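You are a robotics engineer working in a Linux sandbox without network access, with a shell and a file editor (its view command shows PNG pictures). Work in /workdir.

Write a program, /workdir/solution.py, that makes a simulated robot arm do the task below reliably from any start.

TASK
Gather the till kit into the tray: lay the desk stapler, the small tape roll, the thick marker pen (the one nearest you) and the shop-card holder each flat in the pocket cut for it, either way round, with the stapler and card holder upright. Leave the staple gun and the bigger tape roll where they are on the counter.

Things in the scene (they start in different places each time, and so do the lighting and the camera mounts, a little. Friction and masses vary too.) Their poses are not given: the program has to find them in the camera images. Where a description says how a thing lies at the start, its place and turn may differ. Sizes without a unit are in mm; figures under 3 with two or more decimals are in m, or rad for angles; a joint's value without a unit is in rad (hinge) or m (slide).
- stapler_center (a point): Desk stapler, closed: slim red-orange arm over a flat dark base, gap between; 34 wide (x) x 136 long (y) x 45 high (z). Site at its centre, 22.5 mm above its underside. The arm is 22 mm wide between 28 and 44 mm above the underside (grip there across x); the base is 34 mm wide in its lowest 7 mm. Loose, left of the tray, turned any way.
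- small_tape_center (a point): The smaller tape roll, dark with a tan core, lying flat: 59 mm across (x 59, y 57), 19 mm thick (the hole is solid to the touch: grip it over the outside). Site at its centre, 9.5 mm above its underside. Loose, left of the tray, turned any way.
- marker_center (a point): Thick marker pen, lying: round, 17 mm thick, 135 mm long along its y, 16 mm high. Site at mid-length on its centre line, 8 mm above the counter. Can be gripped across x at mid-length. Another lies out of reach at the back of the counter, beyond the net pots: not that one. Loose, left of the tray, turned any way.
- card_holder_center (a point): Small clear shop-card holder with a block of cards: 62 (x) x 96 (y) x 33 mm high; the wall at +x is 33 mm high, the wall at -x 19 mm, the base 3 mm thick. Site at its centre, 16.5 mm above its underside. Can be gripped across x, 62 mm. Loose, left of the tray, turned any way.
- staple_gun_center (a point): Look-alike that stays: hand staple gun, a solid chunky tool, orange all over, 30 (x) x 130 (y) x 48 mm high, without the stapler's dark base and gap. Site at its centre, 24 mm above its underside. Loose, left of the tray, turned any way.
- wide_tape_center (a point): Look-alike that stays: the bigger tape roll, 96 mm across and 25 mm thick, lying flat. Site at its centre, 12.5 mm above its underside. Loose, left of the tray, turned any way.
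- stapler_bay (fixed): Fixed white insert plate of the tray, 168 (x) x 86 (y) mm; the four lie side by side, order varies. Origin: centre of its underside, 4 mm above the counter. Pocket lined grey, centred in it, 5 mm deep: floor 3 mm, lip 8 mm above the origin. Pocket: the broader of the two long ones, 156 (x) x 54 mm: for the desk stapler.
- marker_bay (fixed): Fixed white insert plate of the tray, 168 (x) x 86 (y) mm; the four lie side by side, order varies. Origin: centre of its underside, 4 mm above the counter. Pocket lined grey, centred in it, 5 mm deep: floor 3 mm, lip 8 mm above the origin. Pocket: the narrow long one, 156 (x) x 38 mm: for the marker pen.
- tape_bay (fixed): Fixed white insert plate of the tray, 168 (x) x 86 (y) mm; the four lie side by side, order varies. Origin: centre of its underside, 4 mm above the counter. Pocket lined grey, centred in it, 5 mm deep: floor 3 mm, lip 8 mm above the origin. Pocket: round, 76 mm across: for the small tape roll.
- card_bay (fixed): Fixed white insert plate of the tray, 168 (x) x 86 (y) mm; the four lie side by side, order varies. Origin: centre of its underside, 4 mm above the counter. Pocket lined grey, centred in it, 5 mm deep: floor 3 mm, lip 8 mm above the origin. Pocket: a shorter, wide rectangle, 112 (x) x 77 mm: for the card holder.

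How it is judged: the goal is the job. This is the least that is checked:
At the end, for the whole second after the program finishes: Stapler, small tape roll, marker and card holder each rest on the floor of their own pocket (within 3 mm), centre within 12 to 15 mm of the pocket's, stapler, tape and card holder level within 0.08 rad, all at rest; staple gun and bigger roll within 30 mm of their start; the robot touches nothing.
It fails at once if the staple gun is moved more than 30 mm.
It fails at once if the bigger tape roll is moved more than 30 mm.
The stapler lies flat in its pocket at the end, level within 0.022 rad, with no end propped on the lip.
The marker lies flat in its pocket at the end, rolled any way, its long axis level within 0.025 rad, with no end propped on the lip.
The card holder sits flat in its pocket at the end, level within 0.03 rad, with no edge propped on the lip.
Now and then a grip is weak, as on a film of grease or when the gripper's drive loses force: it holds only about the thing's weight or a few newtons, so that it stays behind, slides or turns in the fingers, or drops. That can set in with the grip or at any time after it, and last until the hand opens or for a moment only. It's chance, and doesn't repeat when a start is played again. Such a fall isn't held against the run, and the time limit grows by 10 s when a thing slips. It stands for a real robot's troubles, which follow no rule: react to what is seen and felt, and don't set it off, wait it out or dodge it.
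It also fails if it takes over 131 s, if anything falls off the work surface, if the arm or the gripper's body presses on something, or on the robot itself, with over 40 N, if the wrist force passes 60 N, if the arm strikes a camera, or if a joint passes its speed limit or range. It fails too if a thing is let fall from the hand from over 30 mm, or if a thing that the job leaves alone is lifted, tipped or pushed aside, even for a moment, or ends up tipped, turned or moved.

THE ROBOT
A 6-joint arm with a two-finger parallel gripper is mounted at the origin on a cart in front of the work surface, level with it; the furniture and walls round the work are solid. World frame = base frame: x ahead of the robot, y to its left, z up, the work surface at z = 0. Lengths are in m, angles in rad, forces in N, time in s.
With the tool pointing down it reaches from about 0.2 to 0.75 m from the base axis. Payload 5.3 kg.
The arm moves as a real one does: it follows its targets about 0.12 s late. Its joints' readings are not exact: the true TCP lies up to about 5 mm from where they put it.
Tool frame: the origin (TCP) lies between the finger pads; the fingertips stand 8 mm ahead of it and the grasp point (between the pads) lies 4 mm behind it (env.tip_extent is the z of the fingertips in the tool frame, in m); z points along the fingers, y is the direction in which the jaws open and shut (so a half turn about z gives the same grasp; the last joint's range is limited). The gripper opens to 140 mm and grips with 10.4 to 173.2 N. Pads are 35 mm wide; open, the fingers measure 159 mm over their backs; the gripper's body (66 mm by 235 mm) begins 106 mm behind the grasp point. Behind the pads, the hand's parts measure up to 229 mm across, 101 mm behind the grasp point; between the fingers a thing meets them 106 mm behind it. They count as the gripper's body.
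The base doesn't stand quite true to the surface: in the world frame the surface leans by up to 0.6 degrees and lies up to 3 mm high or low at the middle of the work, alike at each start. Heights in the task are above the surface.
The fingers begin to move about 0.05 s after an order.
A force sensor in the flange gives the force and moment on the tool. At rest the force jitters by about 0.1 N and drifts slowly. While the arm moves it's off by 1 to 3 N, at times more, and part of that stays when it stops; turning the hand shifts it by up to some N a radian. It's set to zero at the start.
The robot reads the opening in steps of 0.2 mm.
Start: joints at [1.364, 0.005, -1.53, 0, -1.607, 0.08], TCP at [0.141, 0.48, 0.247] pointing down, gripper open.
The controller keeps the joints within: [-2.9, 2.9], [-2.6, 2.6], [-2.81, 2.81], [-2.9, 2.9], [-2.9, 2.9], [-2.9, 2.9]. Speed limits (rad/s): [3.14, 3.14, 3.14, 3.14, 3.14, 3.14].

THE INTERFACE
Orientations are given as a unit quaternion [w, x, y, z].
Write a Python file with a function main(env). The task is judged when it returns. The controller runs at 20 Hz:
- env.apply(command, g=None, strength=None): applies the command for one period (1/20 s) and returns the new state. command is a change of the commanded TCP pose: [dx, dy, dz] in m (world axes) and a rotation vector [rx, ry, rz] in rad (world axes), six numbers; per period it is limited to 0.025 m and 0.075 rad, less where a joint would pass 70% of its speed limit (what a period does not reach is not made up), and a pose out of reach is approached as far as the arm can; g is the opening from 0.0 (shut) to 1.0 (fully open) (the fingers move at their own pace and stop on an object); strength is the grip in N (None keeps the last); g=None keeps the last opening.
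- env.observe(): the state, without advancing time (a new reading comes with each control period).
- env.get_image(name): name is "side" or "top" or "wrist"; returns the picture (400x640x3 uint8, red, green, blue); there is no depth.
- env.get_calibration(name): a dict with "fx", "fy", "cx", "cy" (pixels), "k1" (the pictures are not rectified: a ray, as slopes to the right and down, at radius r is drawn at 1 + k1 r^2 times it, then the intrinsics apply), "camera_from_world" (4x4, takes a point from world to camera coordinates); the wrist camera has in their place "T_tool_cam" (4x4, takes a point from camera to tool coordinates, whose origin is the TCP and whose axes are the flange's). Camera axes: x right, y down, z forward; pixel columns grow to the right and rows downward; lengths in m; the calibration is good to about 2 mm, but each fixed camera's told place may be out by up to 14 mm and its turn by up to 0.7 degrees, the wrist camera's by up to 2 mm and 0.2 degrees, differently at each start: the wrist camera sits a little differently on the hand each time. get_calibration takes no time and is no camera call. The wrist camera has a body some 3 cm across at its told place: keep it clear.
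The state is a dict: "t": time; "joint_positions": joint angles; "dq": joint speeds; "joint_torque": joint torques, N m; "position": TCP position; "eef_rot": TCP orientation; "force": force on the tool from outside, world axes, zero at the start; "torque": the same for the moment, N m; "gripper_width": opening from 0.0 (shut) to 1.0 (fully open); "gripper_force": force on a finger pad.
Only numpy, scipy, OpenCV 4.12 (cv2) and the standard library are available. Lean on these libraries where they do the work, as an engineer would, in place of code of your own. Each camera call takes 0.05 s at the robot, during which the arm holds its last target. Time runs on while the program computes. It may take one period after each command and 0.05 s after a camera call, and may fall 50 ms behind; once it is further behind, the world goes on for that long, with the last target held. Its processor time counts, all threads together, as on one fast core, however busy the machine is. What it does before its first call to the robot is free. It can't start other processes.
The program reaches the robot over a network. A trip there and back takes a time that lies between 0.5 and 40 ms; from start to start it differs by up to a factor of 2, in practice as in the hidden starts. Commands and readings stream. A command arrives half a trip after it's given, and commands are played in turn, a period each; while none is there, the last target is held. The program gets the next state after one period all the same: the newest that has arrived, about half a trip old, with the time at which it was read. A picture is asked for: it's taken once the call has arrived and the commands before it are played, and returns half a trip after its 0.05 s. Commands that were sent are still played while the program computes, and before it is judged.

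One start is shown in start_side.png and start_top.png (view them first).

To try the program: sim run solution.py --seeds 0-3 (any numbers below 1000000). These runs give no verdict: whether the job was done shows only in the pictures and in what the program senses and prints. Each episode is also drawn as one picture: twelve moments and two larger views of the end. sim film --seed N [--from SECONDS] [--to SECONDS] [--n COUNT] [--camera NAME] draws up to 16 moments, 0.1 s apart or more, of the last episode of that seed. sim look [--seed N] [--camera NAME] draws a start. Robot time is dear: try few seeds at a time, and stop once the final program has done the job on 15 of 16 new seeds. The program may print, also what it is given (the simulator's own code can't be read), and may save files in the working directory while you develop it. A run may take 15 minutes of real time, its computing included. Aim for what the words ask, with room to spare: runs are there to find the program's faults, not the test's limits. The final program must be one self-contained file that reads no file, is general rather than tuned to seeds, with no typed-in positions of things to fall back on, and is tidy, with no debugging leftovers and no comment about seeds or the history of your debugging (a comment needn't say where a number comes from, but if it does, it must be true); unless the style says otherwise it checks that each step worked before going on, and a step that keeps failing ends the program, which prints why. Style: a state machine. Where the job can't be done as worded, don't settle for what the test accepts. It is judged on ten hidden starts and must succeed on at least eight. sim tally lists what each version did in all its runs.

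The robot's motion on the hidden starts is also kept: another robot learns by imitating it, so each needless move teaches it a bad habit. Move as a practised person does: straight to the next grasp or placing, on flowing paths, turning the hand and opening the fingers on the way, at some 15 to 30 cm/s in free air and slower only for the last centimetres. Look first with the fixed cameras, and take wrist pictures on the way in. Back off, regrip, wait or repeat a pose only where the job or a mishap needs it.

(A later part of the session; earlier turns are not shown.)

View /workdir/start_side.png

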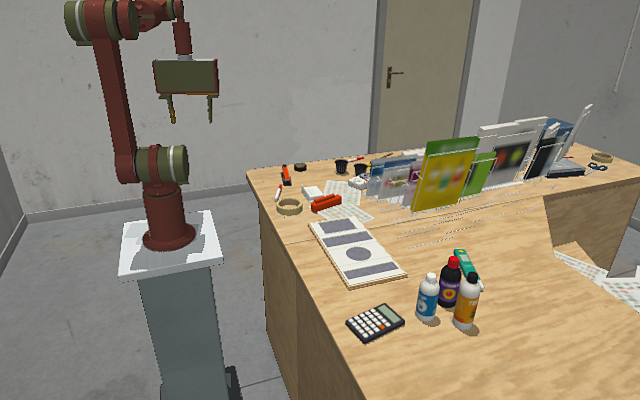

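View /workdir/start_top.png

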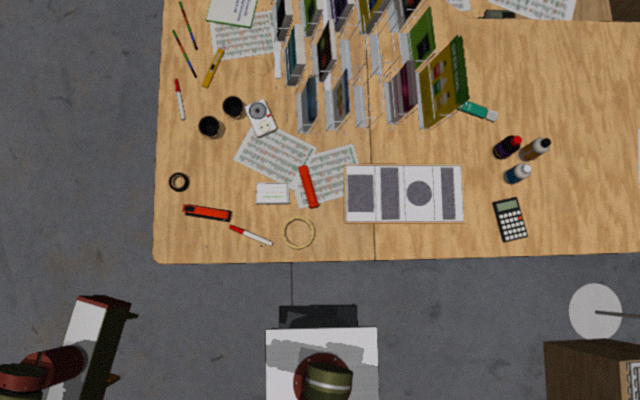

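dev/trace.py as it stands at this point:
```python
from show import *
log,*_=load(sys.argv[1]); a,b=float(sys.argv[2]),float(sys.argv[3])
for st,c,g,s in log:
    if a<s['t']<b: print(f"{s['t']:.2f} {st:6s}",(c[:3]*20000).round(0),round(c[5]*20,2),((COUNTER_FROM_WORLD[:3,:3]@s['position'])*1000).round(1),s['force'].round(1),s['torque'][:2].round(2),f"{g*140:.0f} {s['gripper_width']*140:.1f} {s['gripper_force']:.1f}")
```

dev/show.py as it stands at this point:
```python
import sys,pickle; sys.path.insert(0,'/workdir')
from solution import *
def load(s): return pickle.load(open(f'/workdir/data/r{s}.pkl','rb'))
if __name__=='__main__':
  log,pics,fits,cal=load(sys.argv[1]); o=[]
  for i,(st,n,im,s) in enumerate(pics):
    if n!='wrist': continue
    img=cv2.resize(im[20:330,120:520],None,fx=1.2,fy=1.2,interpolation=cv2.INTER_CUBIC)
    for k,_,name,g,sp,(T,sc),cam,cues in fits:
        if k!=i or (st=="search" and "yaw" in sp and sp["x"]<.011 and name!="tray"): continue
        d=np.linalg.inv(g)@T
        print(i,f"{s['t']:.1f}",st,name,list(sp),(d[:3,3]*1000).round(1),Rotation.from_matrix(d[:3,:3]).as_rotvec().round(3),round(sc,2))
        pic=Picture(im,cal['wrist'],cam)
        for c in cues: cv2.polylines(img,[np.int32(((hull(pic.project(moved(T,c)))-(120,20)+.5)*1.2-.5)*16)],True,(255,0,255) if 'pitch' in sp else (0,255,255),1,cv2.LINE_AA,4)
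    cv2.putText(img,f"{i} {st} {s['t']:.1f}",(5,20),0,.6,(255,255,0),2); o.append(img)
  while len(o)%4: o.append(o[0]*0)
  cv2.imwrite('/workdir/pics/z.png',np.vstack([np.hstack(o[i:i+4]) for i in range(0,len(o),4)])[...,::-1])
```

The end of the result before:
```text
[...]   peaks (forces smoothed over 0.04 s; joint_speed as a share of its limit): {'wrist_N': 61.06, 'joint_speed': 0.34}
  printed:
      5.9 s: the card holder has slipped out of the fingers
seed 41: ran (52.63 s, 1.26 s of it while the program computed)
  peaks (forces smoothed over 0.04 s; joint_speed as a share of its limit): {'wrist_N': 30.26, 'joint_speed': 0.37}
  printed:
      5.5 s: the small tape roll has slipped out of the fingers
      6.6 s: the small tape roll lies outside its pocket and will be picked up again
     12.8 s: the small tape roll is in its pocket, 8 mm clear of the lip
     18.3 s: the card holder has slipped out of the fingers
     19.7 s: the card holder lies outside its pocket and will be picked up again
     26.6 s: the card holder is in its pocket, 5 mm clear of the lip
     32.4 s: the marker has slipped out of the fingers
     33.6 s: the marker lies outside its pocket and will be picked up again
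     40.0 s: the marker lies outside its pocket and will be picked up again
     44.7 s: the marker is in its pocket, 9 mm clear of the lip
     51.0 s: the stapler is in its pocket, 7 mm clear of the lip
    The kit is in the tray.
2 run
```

```bash
cd /workdir/dev; python3 trace.py 40 5.2 6; python3 trace.py 37 42.8 44.2 | cut -c1-120; for s in 36 41; do python3 show.py $s | grep -E "marker|search card" | tail -16; cp ../pics/z.png ../pics/q$s.png; done; python3 -c "
import cv2,numpy as np
q={n:cv2.imread(f'../pics/q{n}.png') for n in (36,41)}; cv2.imwrite('../pics/a.png',np.vstack([q[36],q[41][744:744+372*3]]))"; cd ..; sim film --seed 40 --from 5.2 --to 5.92 --n 8 --camera wrist
```

View /workdir/pics/a.png

```text
5.22 carry  [  49. -276.   -3.] -0.85 [430.3 129.7  64.8] [-0.4  0.4 -0.1] [-0.04  0.02] 0 61.8 17.7
5.27 carry  [  49. -276.   -3.] -0.85 [432.8 115.8  64.8] [-0.7  0.2  0.3] [-0.04  0.01] 0 61.8 17.7
5.32 carry  [  49. -276.   -3.] -0.85 [435.3 101.8  64.8] [-0.3 -0.1 -0.3] [-0.04  0.01] 0 61.8 17.7
5.37 carry  [  49. -276.   -3.] -0.85 [437.8  87.9  64.8] [-1.  -0.8 -0.5] [-0.04  0.  ] 0 61.8 17.7
5.42 carry  [  49. -276.   -3.] -0.85 [440.2  74.   64.9] [ 0.4  0.2 -0.7] [-0.09 -0.03] 0 61.8 17.7
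5.47 carry  [  49. -276.   -3.] -0.85 [442.3  60.2  65. ] [ 1.3  0.  -2.2] [-0.02 -0.02] 0 61.8 17.7
5.52 carry  [  49. -276.   -3.] -0.85 [443.9  46.3  65.1] [ 1.1 -0.  -2.8] [-0.02  0.01] 74 61.8 17.7
5.57 carry  [  49. -276.   -3.] -0.85 [445.1  32.3  64.9] [-1.   0.1 -1.6] [-0.06  0.12] 74 62.0 0.0
5.62 carry  [  49. -276.   -3.] -0.85 [446.6  18.4  64.7] [ 0.6 -0.7 -0.2] [-0.03  0.05] 74 68.8 0.0
5.67 carry  [  49. -276.   -3.] -0.85 [448.7   4.5  64.8] [-1.1 -0.1  0.2] [-0.02  0.02] 74 72.1 0.0
5.72 carry  [  49. -276.   -3.] -0.85 [451.   -9.2  64.9] [-0.9  0.4  0.3] [-0.03  0.02] 0 73.3 0.0
5.77 carry  [  49. -276.   -3.] -0.85 [453.3 -23.   65. ] [-0.   0.8  0.1] [-0.03  0.02] 0 73.3 0.0
5.82 carry  [  49. -276.   -3.] -0.85 [455.6 -36.8  65.1] [0.  0.9 0.3] [-0.03  0.01] 0 65.7 0.0
5.87 carry  [  49. -276.   -3.] -0.85 [457.3 -50.   65.4] [-29.1  20.2  54.1] [8.31 9.68] 0 53.4 34.5
42.81 reach  [  0.   0. -15.] 0.0 [615.9 332.4  36.8] [ 1.6  2.3 -0.6] [-0.   -0.02] 46 45.9 0.0
42.86 reach  [ 0.  0. -3.] 0.0 [615.9 332.3  34.7] [ 1.7  1.9 -0.4] [-0.02 -0.03] 46 45.9 0.0
42.91 reach  [ 0.  0. -0.] 0.0 [615.8 332.3  33.1] [ 1.8  2.2 -0.1] [-0.01 -0.02] 46 45.9 0.0
42.96 reach  [0. 0. 0.] 0.0 [615.7 332.2  32.1] [ 1.8  1.8 -0.5] [-0.   -0.02] 46 45.9 0.0
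43.01 reach  [0. 0. 0.] 0.0 [615.6 332.1  31.5] [ 1.6  2.2 -0.5] [-0.01 -0.02] 46 45.9 0.0
43.06 grip   [0. 0. 0.] 0.0 [615.6 332.1  31.3] [ 1.6  2.3 -0.2] [-0.01 -0.02] 0 45.9 0.0
43.11 grip   [0. 0. 0.] 0.0 [615.5 332.1  31.1] [ 1.9  2.2 -0.3] [-0.   -0.02] 0 45.7 0.0
43.16 grip   [0. 0. 0.] 0.0 [615.4 332.   31. ] [ 1.8  2.5 -0.3] [ 0.01 -0.02] 0 37.8 0.0
43.21 grip   [0. 0. 0.] 0.0 [615.4 332.   30.9] [ 1.7  2.3 -0.2] [ 0.   -0.03] 0 25.3 0.0
43.26 grip   [0. 0. 0.] 0.0 [615.4 331.9  30.9] [ 1.5  3.7 -0.5] [0.27 0.09] 0 21.4 22.0
43.31 carry  [-0. -0.  5.] 0.0 [615.5 331.8  30.9] [1.3 3.2 0.8] [0.26 0.08] 0 21.4 22.0
43.36 carry  [-0. -0. 31.] 0.0 [615.5 331.8  30.9] [1.7 3.  0.9] [0.24 0.06] 0 21.4 22.0
43.41 carry  [-0. -1. 73.] 0.0 [615.4 331.8  30.9] [1.8 3.1 0.8] [0.24 0.05] 0 21.4 22.0
43.46 carry  [ -0.  -1. 121.] 0.0 [615.5 331.8  30.9] [1.7 3.2 0.8] [0.25 0.05] 0 21.4 22.0
43.51 carry  [ -0.  -2. 162.] 0.0 [615.4 331.8  30.9] [1.8 2.8 0.7] [0.24 0.06] 0 21.4 22.0
43.56 carry  [ -0.  -2. 186.] -0.0 [614.7 331.3  31.3] [ 3.   2.5 -5.3] [ 0.04 -0.17] 0 21.4 22.0
43.61 carry  [ -1.  -5. 190.] -0.0 [612.6 330.1  33.8] [ 1.   2.1 -6.5] [-0.07  0.05] 0 21.4 22.0
43.66 carry  [ -6. -23. 188.] -0.02 [611.6 329.6  40. ] [ 0.9  1.3 -5.7] [-0.06  0.06] 0 21.4 22.0
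43.71 carry  [-15. -54. 170.] -0.06 [611.9 329.8  49.2] [ 1.6  1.9 -3.6] [-0.06 -0.05] 0 21.4 22.0
43.76 carry  [-25. -94. 132.] -0.1 [612.6 330.1  59.3] [ 1.5  3.4 -2.6] [ 0.16 -0.08] 0 21.4 22.0
43.81 carry  [ -37. -137.   85.] -0.15 [612.8 329.3  69.1] [1.1 4.  2. ] [ 0.3  -0.01] 0 19.5 15.4
43.86 carry  [ -49. -181.   39.] -0.2 [612.4 326.8  78.4] [1.5 3.8 0.8] [ 0.21 -0.08] 0 6.7 0.0
43.91 search [ -47. -174.   44.] -0.19 [612.4 322.8  87.2] [1.6 4.  0.4] [ 0.2  -0.02] 46 2.4 0.0
43.96 search [ -38. -141.   64.] -0.16 [613.  317.3  95.1] [2.9 5.  2.3] [ 0.22 -0.18] 46 1.4 0.0
44.01 search [-28. -83.  89.] -0.1 [611.8 309.6 100.2] [2.5 2.8 2.1] [-0.   -0.07] 46 9.1 0.0
44.06 search [-31.   6. 106.] -0.04 [609.9 301.6 103.8] [2.  1.3 0.8] [-0.12 -0.02] 46 21.6 0.0
44.11 search [-44.  92.  99.] -0.01 [607.7 294.6 107.3] [ 2.1  0.3 -0.5] [-0.27  0.01] 46 35.4 0.0
44.16 search [-60. 139.  71.] 0.0 [605.7 290.3 111.5] [ 2.6 -0.4 -0.4] [-0.39 -0.03] 46 42.3 0.0
2 7.7 search card holder ['x', 'y', 'yaw'] [ 0. -0.  0.] [ 0.  0. -0.] 0.5
2 7.7 search card holder ['x', 'y', 'yaw'] [-1.8  2.9  0. ] [0.    0.    0.042] 0.35
3 9.0 search card holder ['x', 'y', 'yaw'] [0. 0. 0.] [0. 0. 0.] 0.4
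3 9.0 search card holder ['x', 'y', 'yaw'] [-1. 18.  0.] [ 0.     0.    -0.101] 0.33
4 10.2 search card holder ['x', 'y', 'yaw'] [0. 0. 0.] [ 0.    0.   -0.01] 0.41
4 10.2 search card holder ['x', 'y', 'yaw'] [-19.9  17.    0. ] [0.    0.    0.144] 0.35
11 29.3 reach marker ['x', 'y', 'yaw'] [ 2.3 -1.9  0. ] [0.    0.    0.074] 0.57
12 33.4 search marker ['x', 'y', 'yaw'] [0. 0. 0.] [ 0.  0. -0.] 0.7
12 33.4 search marker ['x', 'y', 'yaw'] [ 0.9 -7.4  0. ] [0.    0.    0.138] 0.54
13 34.2 reach marker ['x', 'y', 'yaw'] [-2.   0.9  0. ] [0.    0.    0.013] 0.71
14 39.6 search marker ['x', 'y', 'z'] [ 0.3 -0.3 -1.4] [ 0.  0. -0.] 0.84
14 39.6 search marker ['x', 'z', 'pitch'] [ 1.4  0.  -2.9] [-0.    -0.075 -0.   ] 0.86
14 39.6 search marker ['y', 'z', 'roll'] [ 0.   0.7 -0.8] [ 0.104  0.    -0.   ] 0.86
14 39.6 search marker ['x', 'y', 'z'] [ 0. -0.  0.] [-0. -0.  0.] 0.86
14 39.6 search marker ['x', 'z', 'pitch'] [ 0. -0.  0.] [-0.    -0.011 -0.   ] 0.87
14 39.6 search marker ['y', 'z', 'roll'] [-0.   0.3 -0. ] [0.035 0.    0.   ] 0.87
14 39.6 search marker ['x', 'y', 'yaw'] [-0.  0.  0.] [ 0.  0. -0.] 0.84
14 39.6 search marker ['x', 'y', 'yaw'] [ 0.5 -3.4  0. ] [0.    0.    0.083] 0.59
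15 40.4 reach marker ['x', 'y', 'yaw'] [-1.4  0.   0. ] [ 0.  0. -0.] 0.84
16 42.8 carry marker ['x', 'y'] [ 2.8 -1.2  0. ] [ 0. -0. -0.] 0.84
16 42.8 carry marker ['x', 'z', 'pitch'] [-0.8  0.  -0. ] [0.    0.045 0.   ] 0.86
17 44.6 check marker ['x', 'y', 'yaw'] [2.6 0.  0. ] [0.    0.    0.003] 0.82
picture: /workdir/pics/part_0_40.png
```

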